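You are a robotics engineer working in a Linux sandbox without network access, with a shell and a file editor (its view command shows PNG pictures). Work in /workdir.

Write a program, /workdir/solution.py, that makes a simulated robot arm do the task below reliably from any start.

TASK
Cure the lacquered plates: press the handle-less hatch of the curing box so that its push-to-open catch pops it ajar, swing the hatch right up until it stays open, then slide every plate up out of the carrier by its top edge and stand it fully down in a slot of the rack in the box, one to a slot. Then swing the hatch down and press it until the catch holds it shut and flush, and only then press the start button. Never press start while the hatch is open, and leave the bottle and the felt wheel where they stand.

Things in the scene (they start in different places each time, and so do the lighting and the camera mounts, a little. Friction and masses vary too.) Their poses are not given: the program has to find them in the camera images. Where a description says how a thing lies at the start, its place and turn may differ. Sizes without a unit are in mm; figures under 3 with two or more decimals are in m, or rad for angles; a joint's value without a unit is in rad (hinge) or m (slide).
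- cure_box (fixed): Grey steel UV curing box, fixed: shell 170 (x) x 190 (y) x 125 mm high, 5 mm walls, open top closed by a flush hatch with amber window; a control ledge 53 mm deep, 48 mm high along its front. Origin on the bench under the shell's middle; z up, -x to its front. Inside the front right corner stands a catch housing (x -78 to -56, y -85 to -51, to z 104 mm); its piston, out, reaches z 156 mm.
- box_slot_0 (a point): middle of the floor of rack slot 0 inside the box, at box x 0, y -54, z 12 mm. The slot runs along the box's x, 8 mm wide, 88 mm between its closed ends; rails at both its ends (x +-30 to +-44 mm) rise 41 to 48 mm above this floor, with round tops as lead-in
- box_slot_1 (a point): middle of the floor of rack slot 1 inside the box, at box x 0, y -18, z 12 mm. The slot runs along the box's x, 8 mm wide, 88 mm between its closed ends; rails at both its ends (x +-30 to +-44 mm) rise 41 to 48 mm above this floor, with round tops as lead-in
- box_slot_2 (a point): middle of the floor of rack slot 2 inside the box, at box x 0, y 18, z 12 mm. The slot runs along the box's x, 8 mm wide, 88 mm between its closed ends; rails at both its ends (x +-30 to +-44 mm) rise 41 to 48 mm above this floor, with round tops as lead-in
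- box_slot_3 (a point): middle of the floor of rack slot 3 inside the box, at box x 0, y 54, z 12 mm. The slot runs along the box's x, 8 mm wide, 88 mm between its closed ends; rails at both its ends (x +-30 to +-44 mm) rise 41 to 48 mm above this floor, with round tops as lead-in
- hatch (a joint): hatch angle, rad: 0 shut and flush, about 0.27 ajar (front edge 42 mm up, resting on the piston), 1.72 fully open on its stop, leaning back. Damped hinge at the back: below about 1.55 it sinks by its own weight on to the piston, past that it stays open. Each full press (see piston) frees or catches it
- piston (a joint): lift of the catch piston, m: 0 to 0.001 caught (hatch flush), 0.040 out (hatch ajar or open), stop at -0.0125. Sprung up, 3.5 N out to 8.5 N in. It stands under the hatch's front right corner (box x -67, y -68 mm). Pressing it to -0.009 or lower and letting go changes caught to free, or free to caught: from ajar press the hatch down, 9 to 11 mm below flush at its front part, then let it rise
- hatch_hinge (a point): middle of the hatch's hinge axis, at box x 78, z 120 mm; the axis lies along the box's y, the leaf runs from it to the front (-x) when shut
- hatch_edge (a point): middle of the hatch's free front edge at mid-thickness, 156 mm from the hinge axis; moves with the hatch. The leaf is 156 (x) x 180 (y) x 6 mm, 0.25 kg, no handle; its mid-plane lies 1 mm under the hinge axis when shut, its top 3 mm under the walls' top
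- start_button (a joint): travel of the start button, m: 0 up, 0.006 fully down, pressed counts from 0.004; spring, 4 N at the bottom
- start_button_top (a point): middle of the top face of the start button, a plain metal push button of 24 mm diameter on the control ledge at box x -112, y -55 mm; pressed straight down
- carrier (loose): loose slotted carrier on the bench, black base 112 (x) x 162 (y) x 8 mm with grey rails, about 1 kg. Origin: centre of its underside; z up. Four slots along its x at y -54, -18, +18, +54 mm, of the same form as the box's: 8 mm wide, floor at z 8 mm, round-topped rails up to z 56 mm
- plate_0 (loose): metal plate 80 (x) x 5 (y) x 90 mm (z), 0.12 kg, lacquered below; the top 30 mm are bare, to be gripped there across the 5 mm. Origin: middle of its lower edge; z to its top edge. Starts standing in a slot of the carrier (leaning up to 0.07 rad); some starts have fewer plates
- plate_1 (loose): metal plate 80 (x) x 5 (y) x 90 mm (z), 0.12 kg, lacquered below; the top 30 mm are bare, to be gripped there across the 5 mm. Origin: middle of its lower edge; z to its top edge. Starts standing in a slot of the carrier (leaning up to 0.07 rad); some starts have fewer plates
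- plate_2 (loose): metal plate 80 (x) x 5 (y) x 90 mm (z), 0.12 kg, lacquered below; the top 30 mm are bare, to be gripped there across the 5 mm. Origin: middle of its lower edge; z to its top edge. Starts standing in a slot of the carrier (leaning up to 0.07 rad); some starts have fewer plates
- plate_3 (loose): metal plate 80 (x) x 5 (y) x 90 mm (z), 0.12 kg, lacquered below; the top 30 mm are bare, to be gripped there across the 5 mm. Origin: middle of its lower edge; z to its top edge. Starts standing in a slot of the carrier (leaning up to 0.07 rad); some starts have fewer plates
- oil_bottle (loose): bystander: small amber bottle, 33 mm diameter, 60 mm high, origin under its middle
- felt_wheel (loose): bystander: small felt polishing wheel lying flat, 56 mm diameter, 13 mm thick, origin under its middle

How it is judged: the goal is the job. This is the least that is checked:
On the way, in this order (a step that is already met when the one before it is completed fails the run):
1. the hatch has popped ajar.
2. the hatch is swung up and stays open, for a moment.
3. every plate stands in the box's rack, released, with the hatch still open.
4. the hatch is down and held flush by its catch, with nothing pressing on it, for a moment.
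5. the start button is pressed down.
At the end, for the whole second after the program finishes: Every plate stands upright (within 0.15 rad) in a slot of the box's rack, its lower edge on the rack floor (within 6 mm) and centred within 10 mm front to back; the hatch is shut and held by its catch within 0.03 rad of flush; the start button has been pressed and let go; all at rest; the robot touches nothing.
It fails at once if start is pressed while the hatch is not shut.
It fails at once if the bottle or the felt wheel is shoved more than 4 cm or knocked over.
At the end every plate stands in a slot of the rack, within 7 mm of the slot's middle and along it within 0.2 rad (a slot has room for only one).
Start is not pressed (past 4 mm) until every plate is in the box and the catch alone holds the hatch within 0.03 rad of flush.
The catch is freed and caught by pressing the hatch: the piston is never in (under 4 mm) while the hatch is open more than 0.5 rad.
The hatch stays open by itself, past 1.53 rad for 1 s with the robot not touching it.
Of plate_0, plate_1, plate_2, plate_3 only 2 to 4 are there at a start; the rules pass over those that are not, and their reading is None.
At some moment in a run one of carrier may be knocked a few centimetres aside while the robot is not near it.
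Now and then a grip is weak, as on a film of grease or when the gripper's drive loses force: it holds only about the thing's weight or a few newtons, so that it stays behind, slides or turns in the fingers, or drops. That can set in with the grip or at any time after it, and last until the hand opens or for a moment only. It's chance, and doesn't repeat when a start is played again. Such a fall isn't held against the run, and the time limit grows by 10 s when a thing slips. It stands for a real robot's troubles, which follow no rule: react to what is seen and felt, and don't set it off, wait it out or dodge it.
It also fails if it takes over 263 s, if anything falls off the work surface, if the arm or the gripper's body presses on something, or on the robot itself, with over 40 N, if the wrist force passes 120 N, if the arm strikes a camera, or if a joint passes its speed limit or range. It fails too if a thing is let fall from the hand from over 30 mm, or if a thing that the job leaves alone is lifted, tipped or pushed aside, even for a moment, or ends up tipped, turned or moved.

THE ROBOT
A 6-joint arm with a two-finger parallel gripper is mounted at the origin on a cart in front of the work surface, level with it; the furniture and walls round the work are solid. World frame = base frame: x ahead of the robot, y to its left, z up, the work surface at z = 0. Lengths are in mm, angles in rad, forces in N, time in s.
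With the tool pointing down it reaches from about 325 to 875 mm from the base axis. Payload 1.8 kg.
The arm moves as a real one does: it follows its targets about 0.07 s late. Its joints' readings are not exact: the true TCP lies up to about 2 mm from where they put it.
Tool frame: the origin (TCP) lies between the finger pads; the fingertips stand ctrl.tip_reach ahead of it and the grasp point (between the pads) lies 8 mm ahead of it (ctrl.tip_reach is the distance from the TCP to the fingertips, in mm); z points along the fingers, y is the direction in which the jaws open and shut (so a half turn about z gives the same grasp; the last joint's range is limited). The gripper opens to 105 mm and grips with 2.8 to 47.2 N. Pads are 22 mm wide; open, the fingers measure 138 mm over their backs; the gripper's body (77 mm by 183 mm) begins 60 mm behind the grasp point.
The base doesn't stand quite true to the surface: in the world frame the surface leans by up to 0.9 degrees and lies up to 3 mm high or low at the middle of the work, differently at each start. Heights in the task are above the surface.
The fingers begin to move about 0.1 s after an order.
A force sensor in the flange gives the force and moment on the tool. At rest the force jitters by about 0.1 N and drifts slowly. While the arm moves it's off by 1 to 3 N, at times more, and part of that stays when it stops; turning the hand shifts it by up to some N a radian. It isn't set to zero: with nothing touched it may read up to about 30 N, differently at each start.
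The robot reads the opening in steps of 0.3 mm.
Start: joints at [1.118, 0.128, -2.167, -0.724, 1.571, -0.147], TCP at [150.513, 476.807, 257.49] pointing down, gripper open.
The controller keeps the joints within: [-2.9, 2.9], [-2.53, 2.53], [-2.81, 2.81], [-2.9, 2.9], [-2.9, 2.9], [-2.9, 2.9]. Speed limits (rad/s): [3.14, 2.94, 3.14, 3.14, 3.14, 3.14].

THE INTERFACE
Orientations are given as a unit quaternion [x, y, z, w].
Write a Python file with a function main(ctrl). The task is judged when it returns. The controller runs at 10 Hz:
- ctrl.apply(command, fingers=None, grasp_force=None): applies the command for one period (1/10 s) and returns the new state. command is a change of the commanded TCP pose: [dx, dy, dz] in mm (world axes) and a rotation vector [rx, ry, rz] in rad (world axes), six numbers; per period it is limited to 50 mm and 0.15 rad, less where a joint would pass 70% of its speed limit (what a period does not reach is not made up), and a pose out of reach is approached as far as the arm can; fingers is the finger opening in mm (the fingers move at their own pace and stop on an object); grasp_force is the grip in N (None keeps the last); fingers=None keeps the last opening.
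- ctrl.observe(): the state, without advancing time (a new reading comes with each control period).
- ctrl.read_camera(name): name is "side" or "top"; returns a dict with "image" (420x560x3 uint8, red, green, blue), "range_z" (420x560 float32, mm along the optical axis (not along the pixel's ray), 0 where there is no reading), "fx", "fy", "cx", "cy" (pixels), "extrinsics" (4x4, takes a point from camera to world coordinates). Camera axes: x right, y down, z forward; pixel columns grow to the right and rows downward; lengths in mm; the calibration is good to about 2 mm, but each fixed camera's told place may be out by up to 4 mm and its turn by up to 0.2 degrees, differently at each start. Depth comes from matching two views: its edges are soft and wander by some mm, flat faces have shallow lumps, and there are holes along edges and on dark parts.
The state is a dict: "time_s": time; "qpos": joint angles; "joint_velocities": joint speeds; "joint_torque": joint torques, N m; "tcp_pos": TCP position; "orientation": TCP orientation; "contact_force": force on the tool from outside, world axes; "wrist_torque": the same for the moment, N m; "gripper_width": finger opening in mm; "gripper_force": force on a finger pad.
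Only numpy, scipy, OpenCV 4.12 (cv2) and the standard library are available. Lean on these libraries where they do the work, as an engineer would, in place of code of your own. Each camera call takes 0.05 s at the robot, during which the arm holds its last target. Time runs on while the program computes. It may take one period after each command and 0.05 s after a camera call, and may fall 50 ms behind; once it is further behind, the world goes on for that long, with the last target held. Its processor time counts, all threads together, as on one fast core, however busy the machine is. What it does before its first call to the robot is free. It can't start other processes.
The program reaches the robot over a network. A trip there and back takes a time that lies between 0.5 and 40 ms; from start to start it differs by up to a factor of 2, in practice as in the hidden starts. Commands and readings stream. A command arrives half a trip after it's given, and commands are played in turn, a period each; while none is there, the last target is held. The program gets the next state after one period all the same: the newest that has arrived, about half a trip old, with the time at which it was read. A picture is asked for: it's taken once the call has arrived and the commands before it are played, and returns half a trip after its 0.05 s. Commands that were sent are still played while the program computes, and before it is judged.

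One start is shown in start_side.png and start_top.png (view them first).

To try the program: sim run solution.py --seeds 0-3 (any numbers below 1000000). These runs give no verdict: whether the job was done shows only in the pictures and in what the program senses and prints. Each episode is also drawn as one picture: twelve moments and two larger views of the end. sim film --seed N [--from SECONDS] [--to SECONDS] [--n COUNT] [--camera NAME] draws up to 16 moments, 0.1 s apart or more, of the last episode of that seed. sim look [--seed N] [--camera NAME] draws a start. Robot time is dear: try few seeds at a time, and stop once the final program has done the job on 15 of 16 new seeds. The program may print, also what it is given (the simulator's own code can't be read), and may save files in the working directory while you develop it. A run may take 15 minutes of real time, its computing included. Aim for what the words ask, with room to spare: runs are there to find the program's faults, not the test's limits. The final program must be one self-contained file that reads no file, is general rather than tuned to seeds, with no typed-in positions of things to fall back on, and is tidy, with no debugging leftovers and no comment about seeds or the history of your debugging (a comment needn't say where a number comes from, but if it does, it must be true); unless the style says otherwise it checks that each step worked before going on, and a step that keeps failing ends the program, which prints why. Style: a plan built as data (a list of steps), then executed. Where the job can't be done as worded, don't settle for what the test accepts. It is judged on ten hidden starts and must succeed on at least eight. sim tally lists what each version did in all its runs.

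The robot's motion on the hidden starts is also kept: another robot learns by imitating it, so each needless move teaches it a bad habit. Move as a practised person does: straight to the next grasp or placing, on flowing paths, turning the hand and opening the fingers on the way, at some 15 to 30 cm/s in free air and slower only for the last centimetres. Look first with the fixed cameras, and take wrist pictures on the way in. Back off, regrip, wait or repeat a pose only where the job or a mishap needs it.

View /workdir/start_side.png

View /workdir/start_top.png

```bash
cd /workdir; ls -la; sim --help; sim run --help; sim film --help; sim look --help; nproc; python3 -c "import numpy,scipy,cv2,sys;print(sys.version,numpy.__version__,scipy.__version__,cv2.__version__)"; python3 -c "import matplotlib"
```

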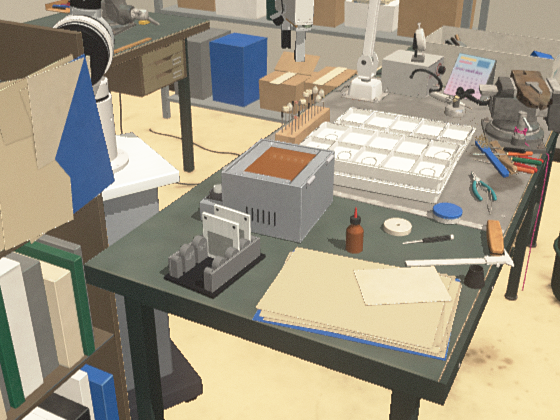

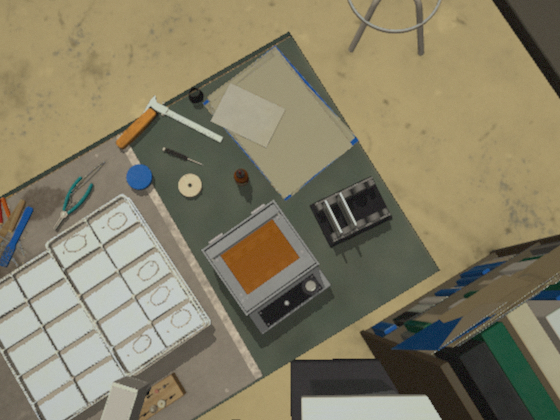

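```text
total 800
drwxr-xr-x  3 agent agent   4096 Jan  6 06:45 .
drwxr-xr-x 23 root  root    4096 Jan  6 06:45 ..
drwxr-xr-x  2 agent agent   4096 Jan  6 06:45 pics
-rw-r--r--  1 agent agent 418546 Jan  1  1970 start_side.png
-rw-r--r--  1 agent agent 382272 Jan  1  1970 start_top.png
usage: sim [-h] {run,look,film,tally} ...

positional arguments:
  {run,look,film,tally}

options:
  -h, --help            show this help message and exit
usage: sim run [-h] [--seeds SEEDS] [--film] program

positional arguments:
  program

options:
  -h, --help     show this help message and exit
  --seeds SEEDS
  --film
usage: sim film [-h] [--seed SEED] [--from START] [--to STOP] [--n N]
                [--camera CAMERA]

options:
  -h, --help       show this help message and exit
  --seed SEED
  --from START
  --to STOP
  --n N
  --camera CAMERA
usage: sim look [-h] [--seed SEED] [--camera CAMERA]

options:
  -h, --help       show this help message and exit
  --seed SEED
  --camera CAMERA
4
3.13.15 (main, Aug  5 2026, 12:25:43) [GCC 15.3.0] 2.3.5 1.16.1 4.12.0
Traceback (most recent call last):
  File "<string>", line 1, in <module>
    import matplotlib
ModuleNotFoundError: No module named 'matplotlib'
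```

```bash
cd /workdir; mkdir -p data; cat > grab.py <<'E'
import numpy as np, pickle, time, os
def main(ctrl):
    s=ctrl.observe(); print(s, ctrl.tip_reach, [a for a in dir(ctrl) if not a.startswith('_')])
    d={n:[ctrl.read_camera(n) for _ in range(3)] for n in('side','top')}
    d['s']=s
    i=0
    while os.path.exists(f'data/g{i}.pkl'): i+=1
    pickle.dump(d,open(f'data/g{i}.pkl','wb'))
    print(i)
    for n in ('side','top'):
        c=d[n][0]; print({k:v for k,v in c.items() if k not in('image','range_z')})
    try: print(ctrl.read_camera('wrist').keys())
    except Exception as e: print(e)
E
time sim run grab.py --seeds 0; ls pics data
```

```text
seed 0: ran (1.74 s)
  peaks (forces smoothed over 0.04 s; joint_speed as a share of its limit): {'wrist_N': 0.01, 'joint_speed': 0.0}
  printed:
    {'time_s': 0.0, 'qpos': array([ 1.11828439,  0.12879972, -2.16785666, -0.72373501,  1.57080377,
           -0.14674348]), 'joint_velocities': array([ 0.0007361 , -0.00042959, -0.00177041, -0.00024194, -0.00124492,
           -0.00039135]), 'joint_torque': array([-1.79862355e-02, -1.67636941e+01,  1.91342444e+01, -3.29042263e+00,
           -8.99682350e-03,  3.38215371e-03]), 'tcp_pos': array([150.2926562 , 476.33810982, 256.6007255 ]), 'orientation': array([ 8.06543430e-01,  5.91173888e-01, -9.41343409e-04,  4.92791104e-04]), 'contact_force': array([ 2.32244192,  4.27455495, -7.14781147]), 'wrist_torque': array([ 0.107624  , -0.13678624, -0.04598397]), 'gripper_force': 0.0, 'gripper_width': 105.462} 19.0 ['MotionError', 'apply', 'observe', 'read_camera', 'tip_reach']
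    0
    {'fx': 688.6446539370597, 'fy': 688.6446539370597, 'cx': 281.4904836578623, 'cy': 196.27885929055765, 'extrinsics': array([[ 5.33496776e-01,  3.81866812e-01, -7.54691280e-01,
             1.51910974e+03],
           [ 8.45750902e-01, -2.50668464e-01,  4.71031562e-01,
            -4.42764425e+02],
           [-9.30598281e-03, -8.89574651e-01, -4.56695018e-01,
             7.00517434e+02],
           [ 0.00000000e+00,  0.00000000e+00,  0.00000000e+00,
             1.00000000e+00]])}
    {'fx': 611.4354781248481, 'fy': 611.4354781248481, 'cx': 279.96069833987394, 'cy': 216.99623020199584, 'extrinsics': array([[ 4.05579608e-03, -9.90291639e-01,  1.38946108e-01,
             3.72298139e+02],
           [-9.99973138e-01, -3.16806698e-03,  6.60959062e-03,
             1.91721298e+02],
           [-6.10523175e-03, -1.38969183e-01, -9.90277886e-01,
             1.40052092e+03],
           [ 0.00000000e+00,  0.00000000e+00,  0.00000000e+00,
             1.00000000e+00]])}
    cameras: side, top
1 run
data:
g0.pkl

pics:

real	0m6.448s
user	0m0.021s
sys	0m0.004s
```

```bash
cd /workdir; for s in 1 2 3 4 5 6 7; do sim run grab.py --seeds $s >/dev/null; done; ls data pics . ; cat > v.py <<'E'
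import pickle,numpy as np,cv2
rows=[]
for i in range(8):
    d=pickle.load(open(f'data/g{i}.pkl','rb'))
    rows.append(np.hstack([d[n][0]['image'][:,:,::-1] for n in('side','top')]))
    print(d['side'][0]['extrinsics'][:3,3],d['top'][0]['extrinsics'][:3,3],d['top'][0]['fx'], d['s']['tcp_pos'])
cv2.imwrite('a.png',np.vstack([np.hstack(rows[2*k:2*k+2]) for k in range(4)]))
E
python3 v.py
```

View /workdir/a.png

```text
.:
data
grab.py
pics
start_side.png
start_top.png

data:
g0.pkl
g1.pkl
g2.pkl
g3.pkl
g4.pkl
g5.pkl
g6.pkl
g7.pkl

pics:
[1519.10974416 -442.764425    700.51743355] [ 372.2981392   191.72129833 1400.52091722] 611.4354781248481 [150.2926562  476.33810982 256.6007255 ]
[1545.40729552 -431.09954095  714.27870412] [ 391.52011189  193.1146267  1396.68365347] 611.4354781248481 [150.27288773 476.33271237 256.58506124]
[1539.08373408 -445.45718807  716.50816917] [ 354.95250233  170.61250506 1420.26959361] 611.4354781248481 [150.27169626 476.33864567 256.58465194]
[1507.84366424 -444.44262148  726.70848674] [ 353.12636225  178.74168088 1411.69133863] 611.4354781248481 [150.27390758 476.33101118 256.57775199]
[1531.96328251 -427.81228511  722.73355613] [ 388.24865212  194.15448993 1396.67720065] 611.4354781248481 [150.27009525 476.33014343 256.58138859]
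[1548.70539469 -450.79457391  701.74793992] [ 350.15330467  172.69286539 1420.84178122] 611.4354781248481 [150.2748588  476.34145146 256.59682542]
[1530.3163255  -445.71210476  716.24641987] [ 373.63856613  168.07577845 1425.45146914] 611.4354781248481 [150.28916734 476.32739277 256.59547319]
[1516.31630382 -465.51229252  696.7196176 ] [ 366.22855279  185.00504776 1391.28325651] 611.4354781248481 [150.28944114 476.33619029 256.5848604 ]
```

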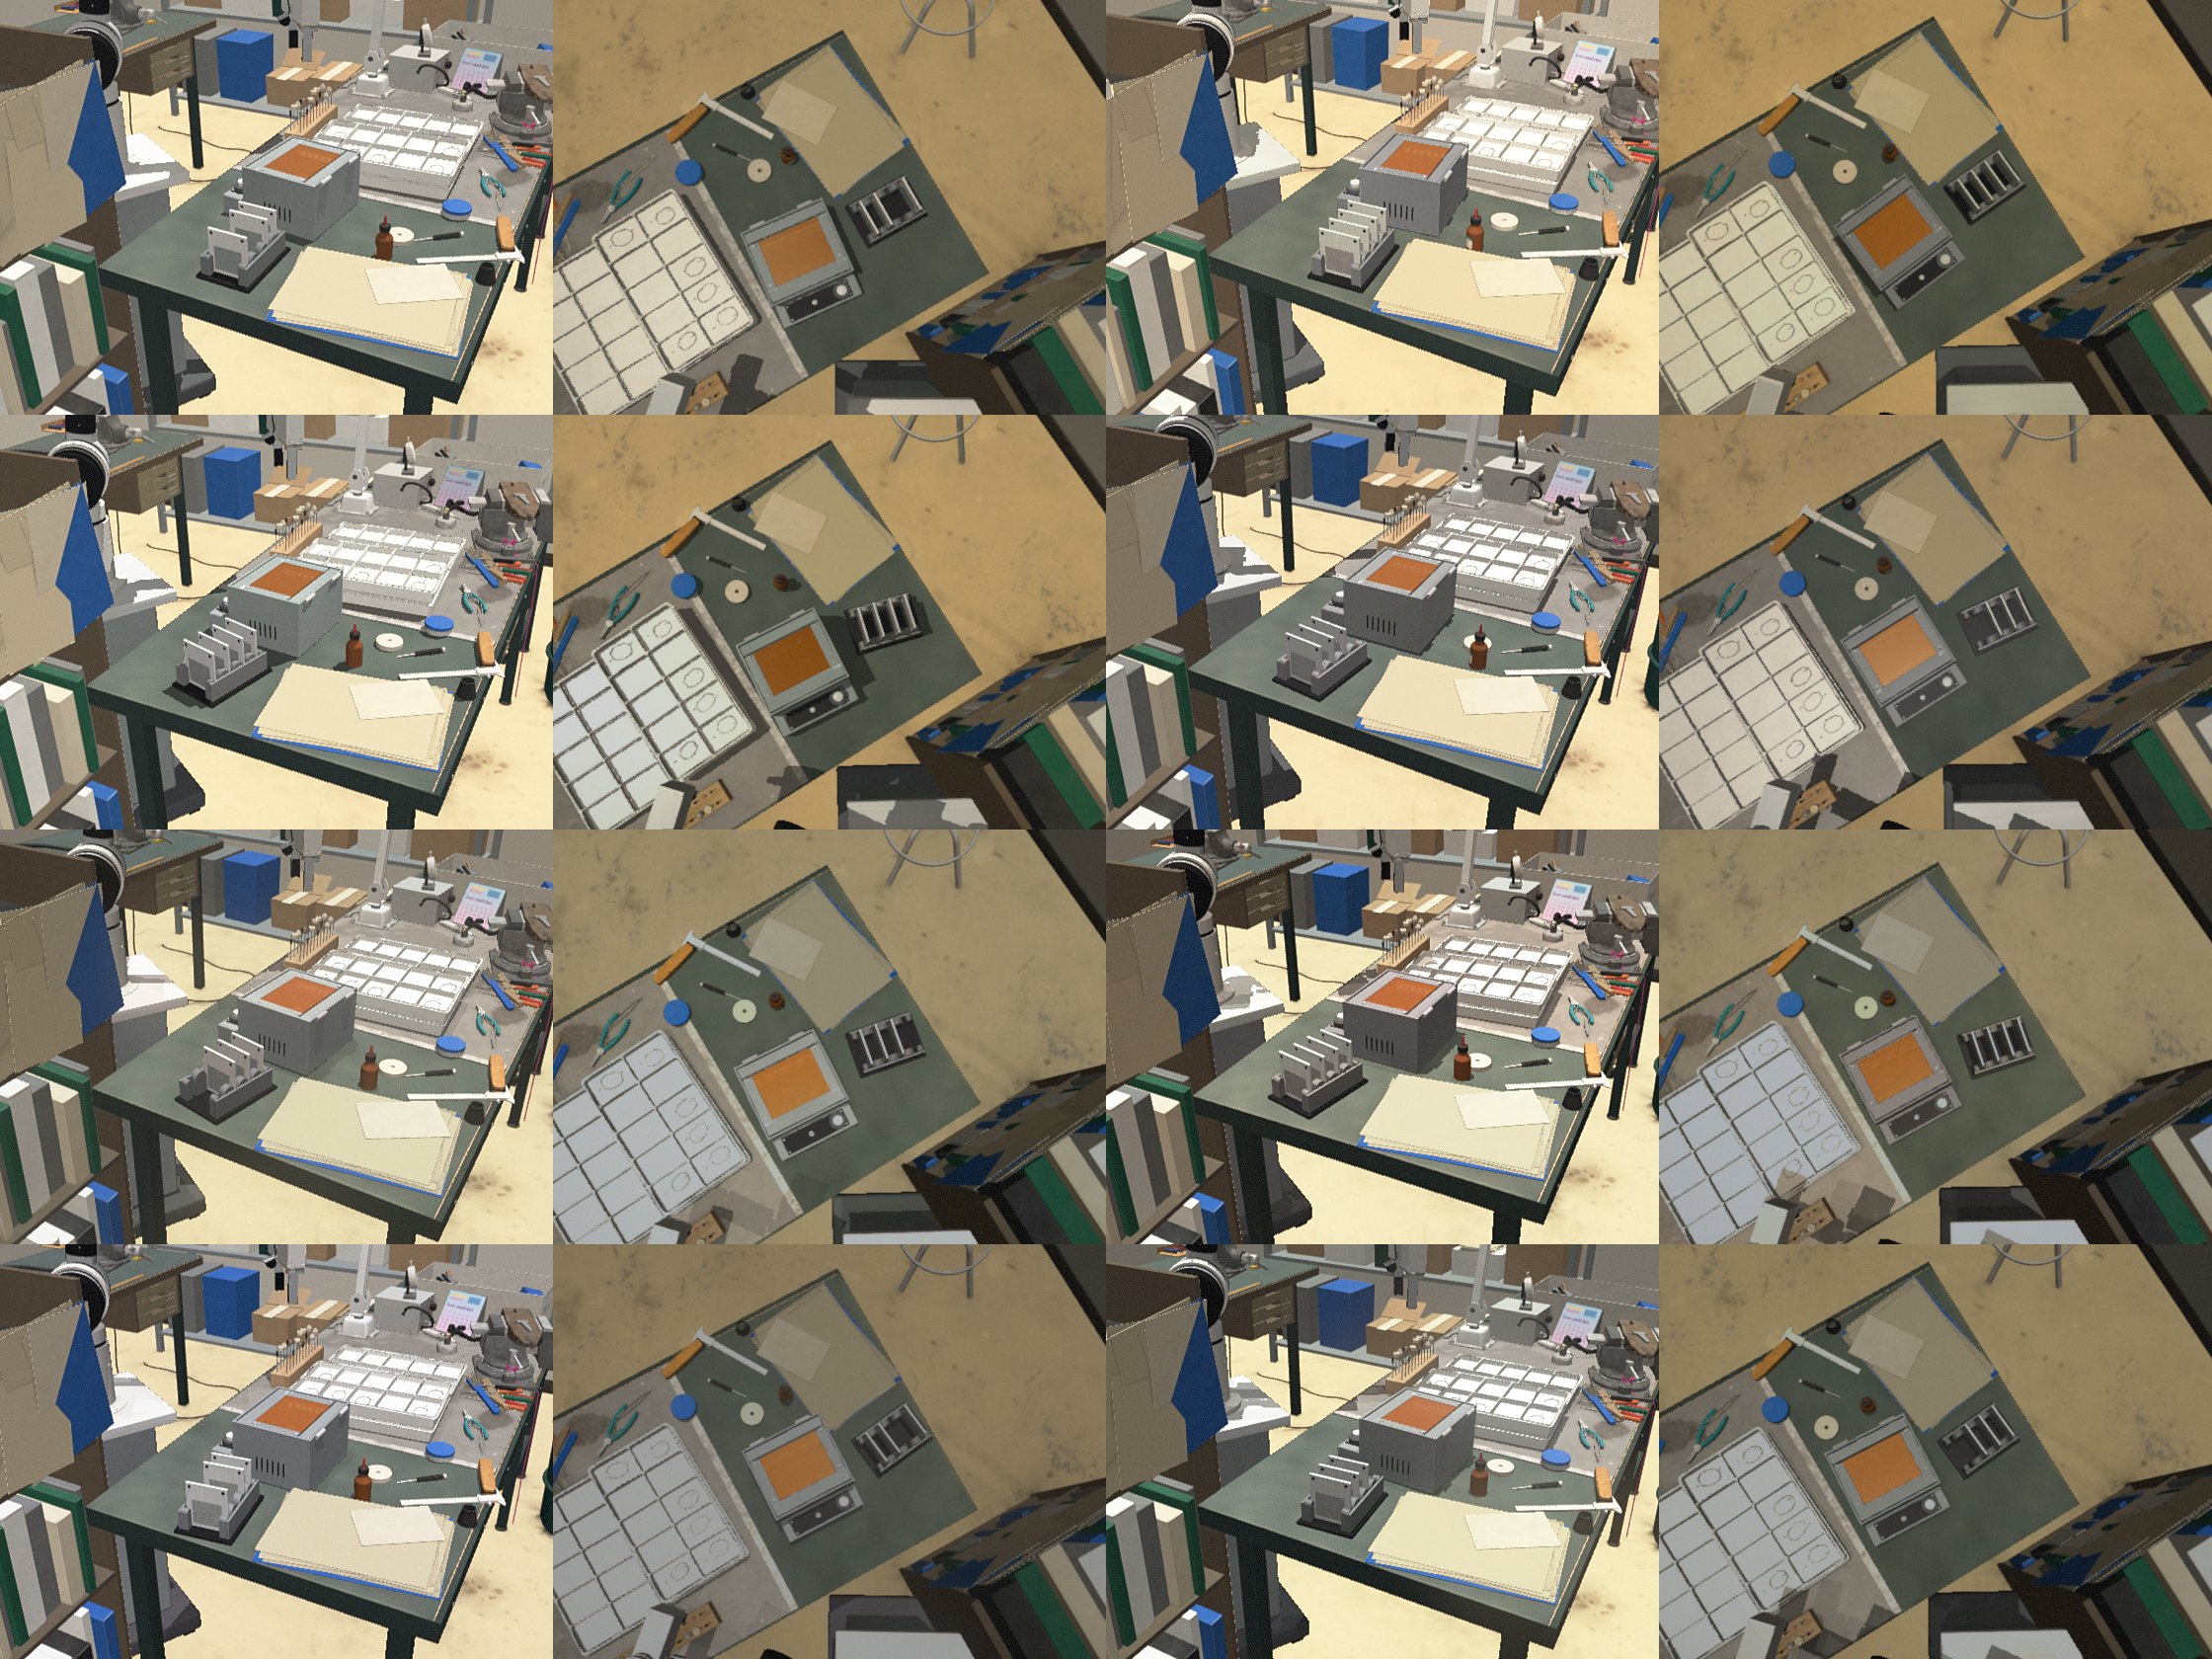

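```bash
cd /workdir; cat > v.py <<'E'
import pickle,numpy as np,cv2,sys
def cloud(c):
    z=c['range_z'];v,u=np.mgrid[:420,:560]
    p=np.stack([(u-c['cx'])/c['fx']*z,(v-c['cy'])/c['fy']*z,z],-1)
    T=c['extrinsics'];return p@T[:3,:3].T+T[:3,3]
i=int(sys.argv[1])
d=pickle.load(open(f'data/g{i}.pkl','rb'))
out=[]
for n,(x0,y0) in(('top',(170,160)),('side',(150,125))):
    c=d[n][0];P=cloud(c)
    h=cv2.applyColorMap(np.clip((P[...,2]+10)*255/150,0,255).astype(np.uint8),cv2.COLORMAP_TURBO);h[c['range_z']==0]=0
    out.append(np.hstack([cv2.resize(a[y0:y0+180,x0:x0+230],None,fx=4.5,fy=4.5,interpolation=cv2.INTER_NEAREST) for a in(c['image'][:,:,::-1],h)]))
    a,b=d[n][0]['range_z'],d[n][1]['range_z'];m=(a>0)&(b>0)
    print(n,np.percentile(abs(a-b)[m],[50,90]),np.std(d[n][0]['image']*1.-d[n][1]['image']))
cv2.imwrite('a.png',np.vstack(out))
E
python3 v.py 0
```

View /workdir/a.png

```text
top [ 4.21875    13.42431641] 2.542460652035994
side [ 4.48254395 17.58347168] 3.419804843704503
```

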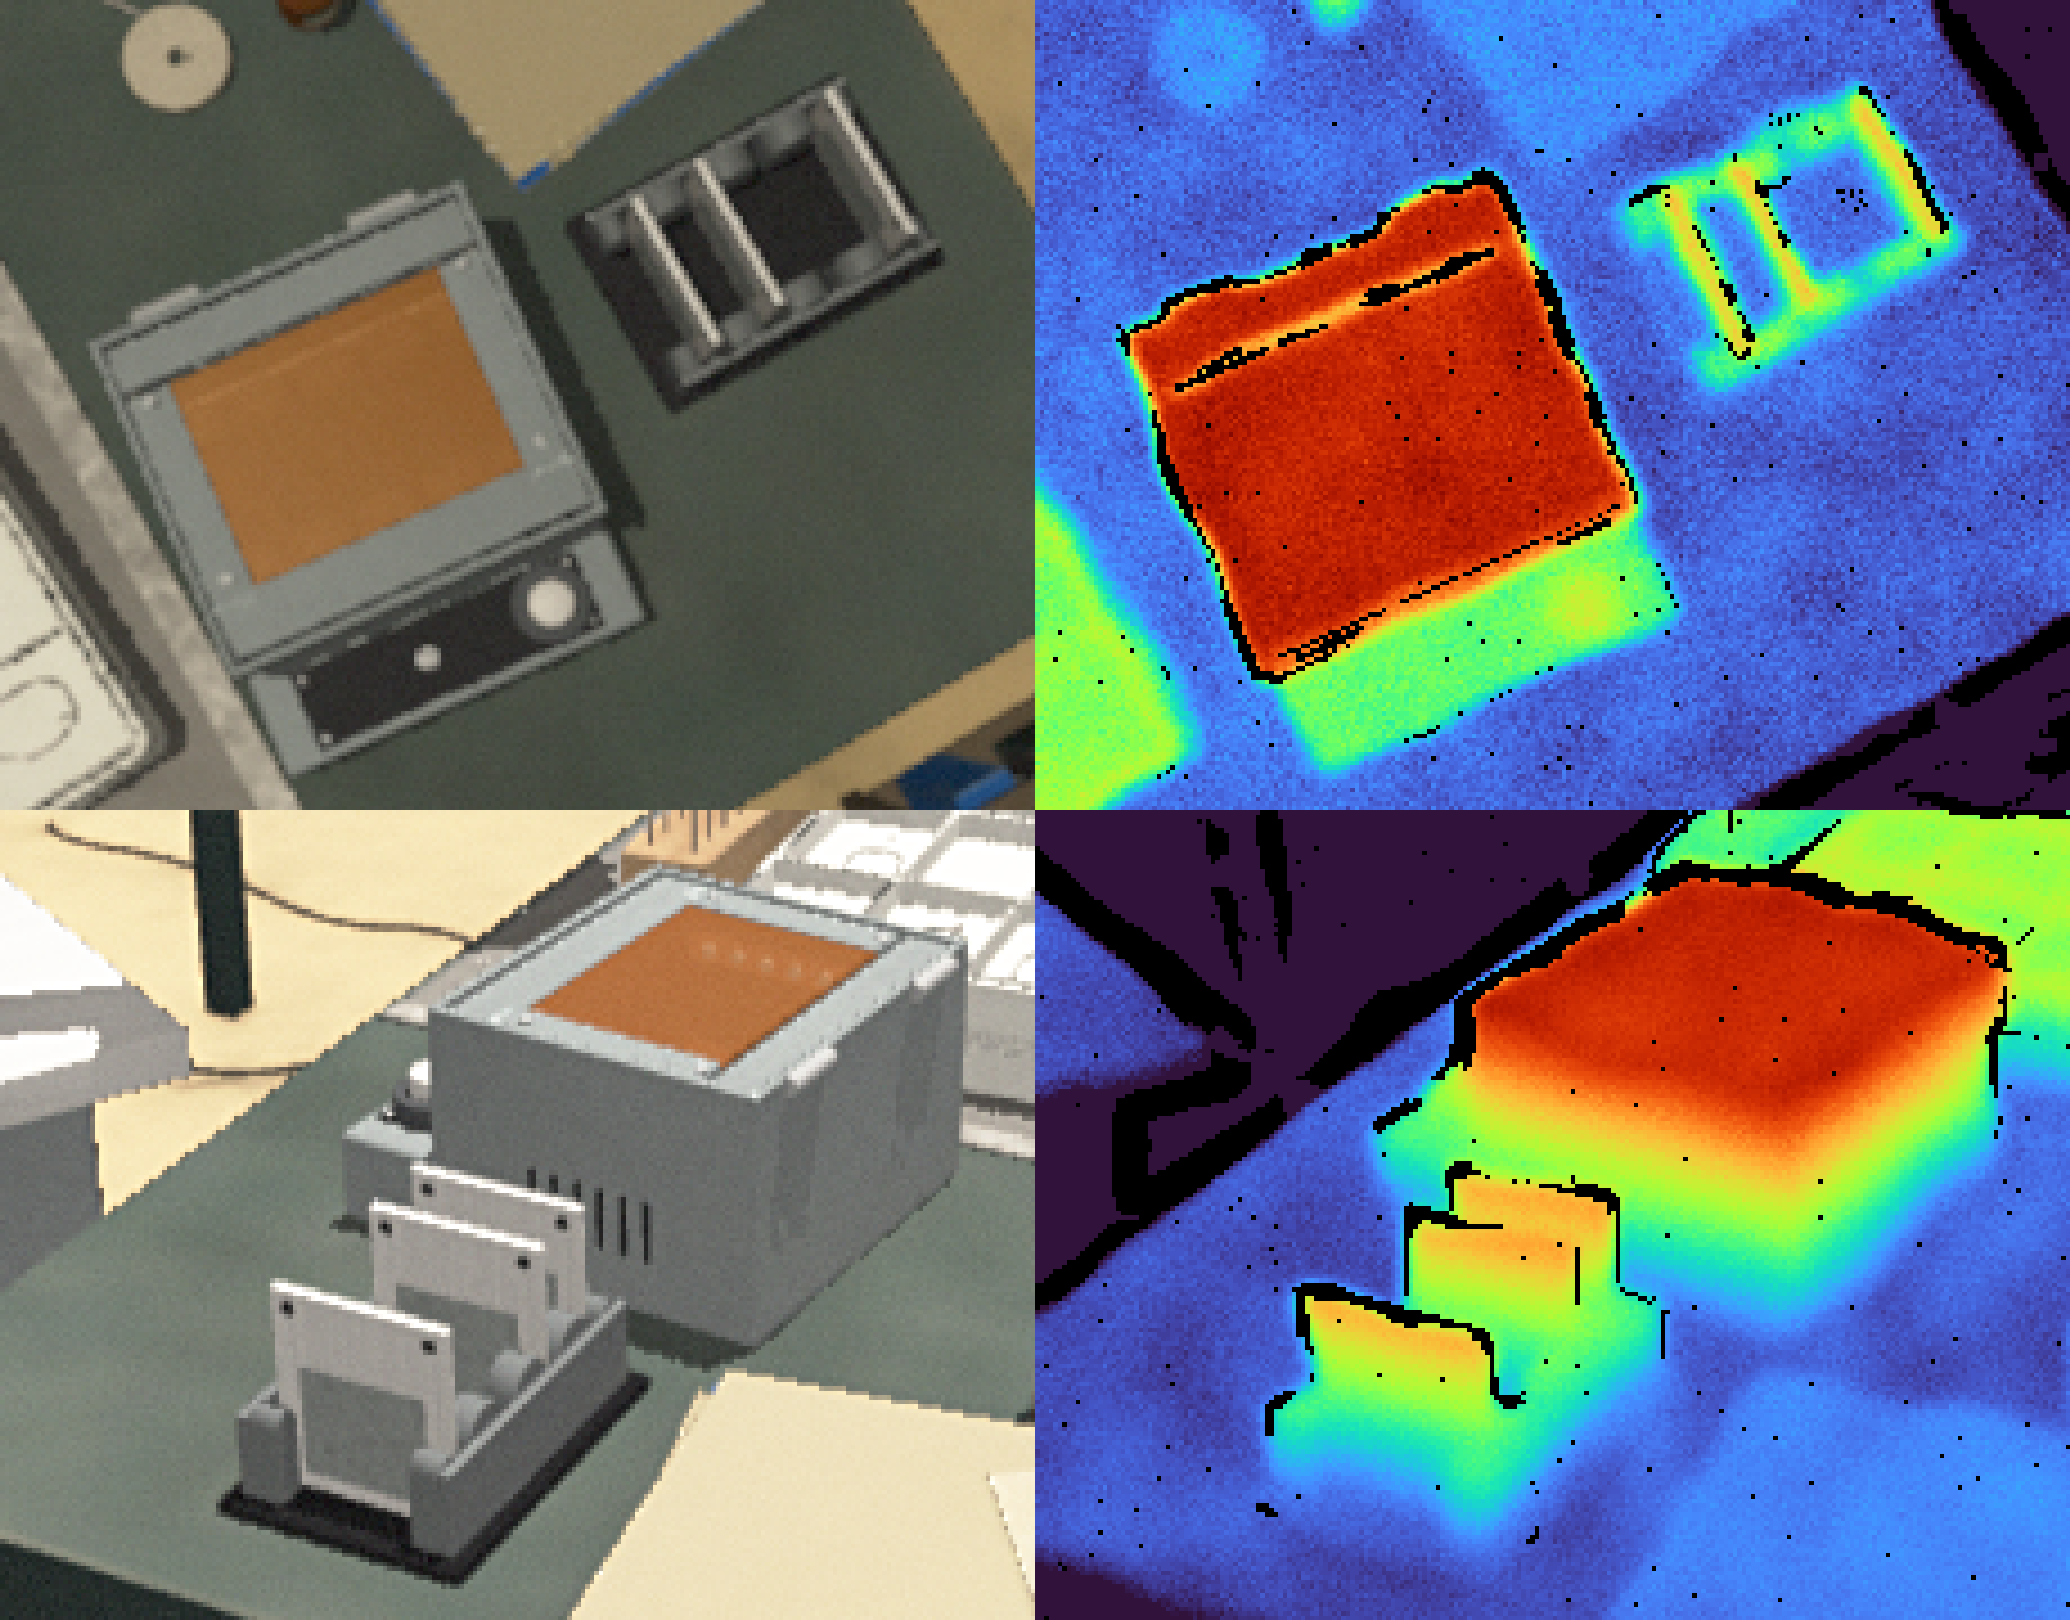

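```bash
cd /workdir; cat > lib.py <<'E'
import pickle,numpy as np,cv2,sys
def cloud(c):
    z=c['range_z'];v,u=np.mgrid[:420,:560]
    p=np.stack([(u-c['cx'])/c['fx']*z,(v-c['cy'])/c['fy']*z,z],-1)
    T=c['extrinsics'];return p@T[:3,:3].T+T[:3,3]
def proj(c,P):
    T=c['extrinsics'];p=(np.asarray(P,float)-T[:3,3])@T[:3,:3]
    return np.stack([p[...,0]/p[...,2]*c['fx']+c['cx'],p[...,1]/p[...,2]*c['fy']+c['cy']],-1)
def ortho(c,o,ex,ey,w,h,s=0.25,img=None):
    a,b=np.meshgrid(np.arange(-w,w,s),np.arange(h,-h,-s))
    uv=proj(c,np.asarray(o)+a[...,None]*np.asarray(ex)+b[...,None]*np.asarray(ey)).astype(np.float32)
    return cv2.remap(np.ascontiguousarray(c['image'][:,:,::-1]) if img is None else img,uv[...,0],uv[...,1],cv2.INTER_CUBIC)
def load(p): return pickle.load(open(p,'rb'))
E
cat > v.py <<'E'
from lib import *
for i in range(8):
    d=load(f'data/g{i}.pkl')
    for n in('top','side'):
        c=d[n][0];P=cloud(c);hsv=cv2.cvtColor(c['image'],cv2.COLOR_RGB2HSV)
        m=((hsv[...,0]<20)&(hsv[...,0]>4)&(hsv[...,1]>110)&(abs(P[...,2]-122)<15)).astype(np.uint8)
        k,l,st,_=cv2.connectedComponentsWithStats(m);j=1+np.argmax(st[1:,4]);q=P[l==j]
        print(i,n,q.mean(0).round(1),np.round(cv2.minAreaRect(q[:,:2].astype(np.float32))[1],1),round(cv2.minAreaRect(q[:,:2].astype(np.float32))[2],1),np.median(hsv[l==j],0),end=' ')
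        m=(abs(P[...,2])<10)&(hsv[...,0]>35)&(hsv[...,0]<90)&(c['range_z']>0)&(np.hypot(P[...,0]-480,P[...,1]-100)<300)
        q=P[m];A=np.c_[q[:,:2]-[480,100],np.ones(len(q))];co=np.linalg.lstsq(A,q[:,2],rcond=None)[0];print(np.degrees(co[:2]).round(2),co[2].round(1))
E
python3 v.py
cat > probe.py <<'E'
import numpy as np, pickle
from scipy.spatial.transform import Rotation as R
def ori(yaw,tilt=0):
    return R.from_euler('z',yaw)*R.from_euler('y',-tilt)*R.from_euler('x',np.pi)
def main(ctrl):
    s=ctrl.observe();p=s['tcp_pos'].copy();r=R.from_quat(s['orientation']);log=[];pics=[]
    def go(P,Q,n,f=None,hold=4):
        nonlocal p,r
        p0=p.copy();r0=r;dv=(Q*r.inv()).as_rotvec()
        for k in range(1,n+hold+1):
            t=min(k/n,1);u=t*t*(3-2*t);pn=p0+(np.array(P)-p0)*u;rn=R.from_rotvec(dv*u)*r0
            s=ctrl.apply(np.r_[pn-p,(rn*r.inv()).as_rotvec()],fingers=f);p,r=pn,rn
            log.append((p.copy(),r.as_quat(),s))
        pics.append((s,ctrl.read_camera('top'),ctrl.read_camera('side')))
        print(np.round(P),s['tcp_pos'].round(1),s['qpos'].round(2),s['contact_force'].round(1),s['gripper_width'])
    y=0.42
    go([400,170,220],ori(y),18,0)
    go([390,170,150],ori(y),8,0)
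    go([360,160,200],ori(y,0.5),10,0)
    go([350,155,170],ori(y,0.8),10,0)
    go([440,190,260],ori(y),14,18)
    go([480,50,200],ori(y),10,18)
    go([530,-50,140],ori(y),10,18)
    go([400,-30,140],ori(y+1.3),14,105)
    pickle.dump((log,pics),open('data/probe.pkl','wb'))
E
sim run probe.py --seeds 0; ls pics
```

```text
0 top [472.9 270.4 126.1] [104.3 135.1] 24.0 [ 15. 162. 152.] [-0.1   0.43] 5.2
0 side [469.6 273.2 124.2] [105.5 136.7] 22.8 [ 12. 164. 182.] [-0.25  0.7 ] 3.6
1 top [487.9 273.6 121.4] [103.9 136.6] 35.7 [ 15. 202. 141.] [-0.41  0.14] 3.4
1 side [492.  271.9 118.7] [100.6 156.9] 36.4 [ 12. 172. 188.] [-0.28 -0.09] -0.4
2 top [468.4 271.3 120.4] [103.  135.5] 25.0 [ 15. 207. 132.] [0.11 0.82] -0.9
2 side [471.5 269.3 118.5] [103.6 147.8] 28.5 [ 12. 170. 179.] [0.19 1.02] -2.8
3 top [487.5 272.2 115.3] [103.3 135.4] 31.8 [ 14. 145. 173.] [0.75 0.26] -3.2
3 side [489.3 277.7 113.6] [102.9 151.8] 32.5 [ 12. 169. 185.] [0.38 0.33] -5.6
4 top [476.6 263.8 124.4] [103.9 136.2] 25.1 [ 15. 176. 173.] [-0.45 -0.08] 4.9
4 side [477.1 262.2 121.7] [109.1 143.6] 24.7 [ 11. 159. 194.] [-0.54  0.45] 3.7
5 top [490.5 273.5 117.7] [103.2 136. ] 27.5 [ 14. 177. 161.] [0.08 0.96] -2.1
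5 side [492.7 270.9 122.8] [107.8 147.9] 30.5 [ 11. 174. 196.] [0.07 0.98] 2.0
6 top [515.4 247.5 126.9] [103.8 135.3] 28.8 [ 14. 161. 153.] [-0.21  0.14] 6.1
6 side [518.9 255.3 120.3] [105.6 141.2] 29.2 [ 12. 172. 185.] [-0.57  0.41] 1.7
7 top [509.5 279.5 122.2] [104.2 136.4] 26.4 [ 14. 169. 154.] [0.64 0.89] 1.0
7 side [505.5 281.  120.4] [109.8 148.8] 28.2 [ 11. 152. 191.] [0.25 0.75] 0.2
seed 0: stopped at 12.69 s: the arm or the gripper's body pressed on something with over 40 N (arm forearm on binder_shelf_c1) (12.69 s)
  peaks (forces smoothed over 0.04 s; joint_speed as a share of its limit): {'wrist_N': 3.56, 'joint_speed': 0.7}
  printed:
    [400 170 220] [400.1 170.1 221.1] [ 0.23  0.06 -2.41 -0.9   1.57 -0.19] [ 8.5 -0.1 -7.7] 0.558
    [390 170 150] [390.7 170.  149.6] [ 0.24  0.3  -2.53 -1.26  1.57 -0.18] [ 9.2 -0.3 -7.2] 0.558
    [360 160 200] [383.4 172.1 205.1] [ 0.2   0.67 -2.81 -2.4   1.67 -0.2 ] [ 8.1 -0.5 -2.6] 0.558
    [350 155 170] [419.6 183.3 196.2] [ 0.18  1.06 -2.67 -2.9   1.73 -0.17] [ 6.8 -1.3 -0.3] 0.558
    [440 190 260] [503.1 217.4 276.9] [ 0.27  0.2  -2.02 -0.68  1.58 -0.15] [ 9.1 -0.1 -6.9] 18.135
    [480  50 200] [543.2  77.  215.1] [ 0.    0.32 -2.1  -0.88  1.58 -0.42] [ 9.2 -0.1 -6.7] 18.135
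    [530 -50 140] [592.8 -23.5 154.6] [-0.17  0.54 -2.01 -1.    1.59 -0.59] [ 8.9  0.2 -6.8] 18.135
seed 0 drawn, picture: /workdir/pics/film_9_0.png
1 run
film_9_0.png
```

View /workdir/pics/film_9_0.png

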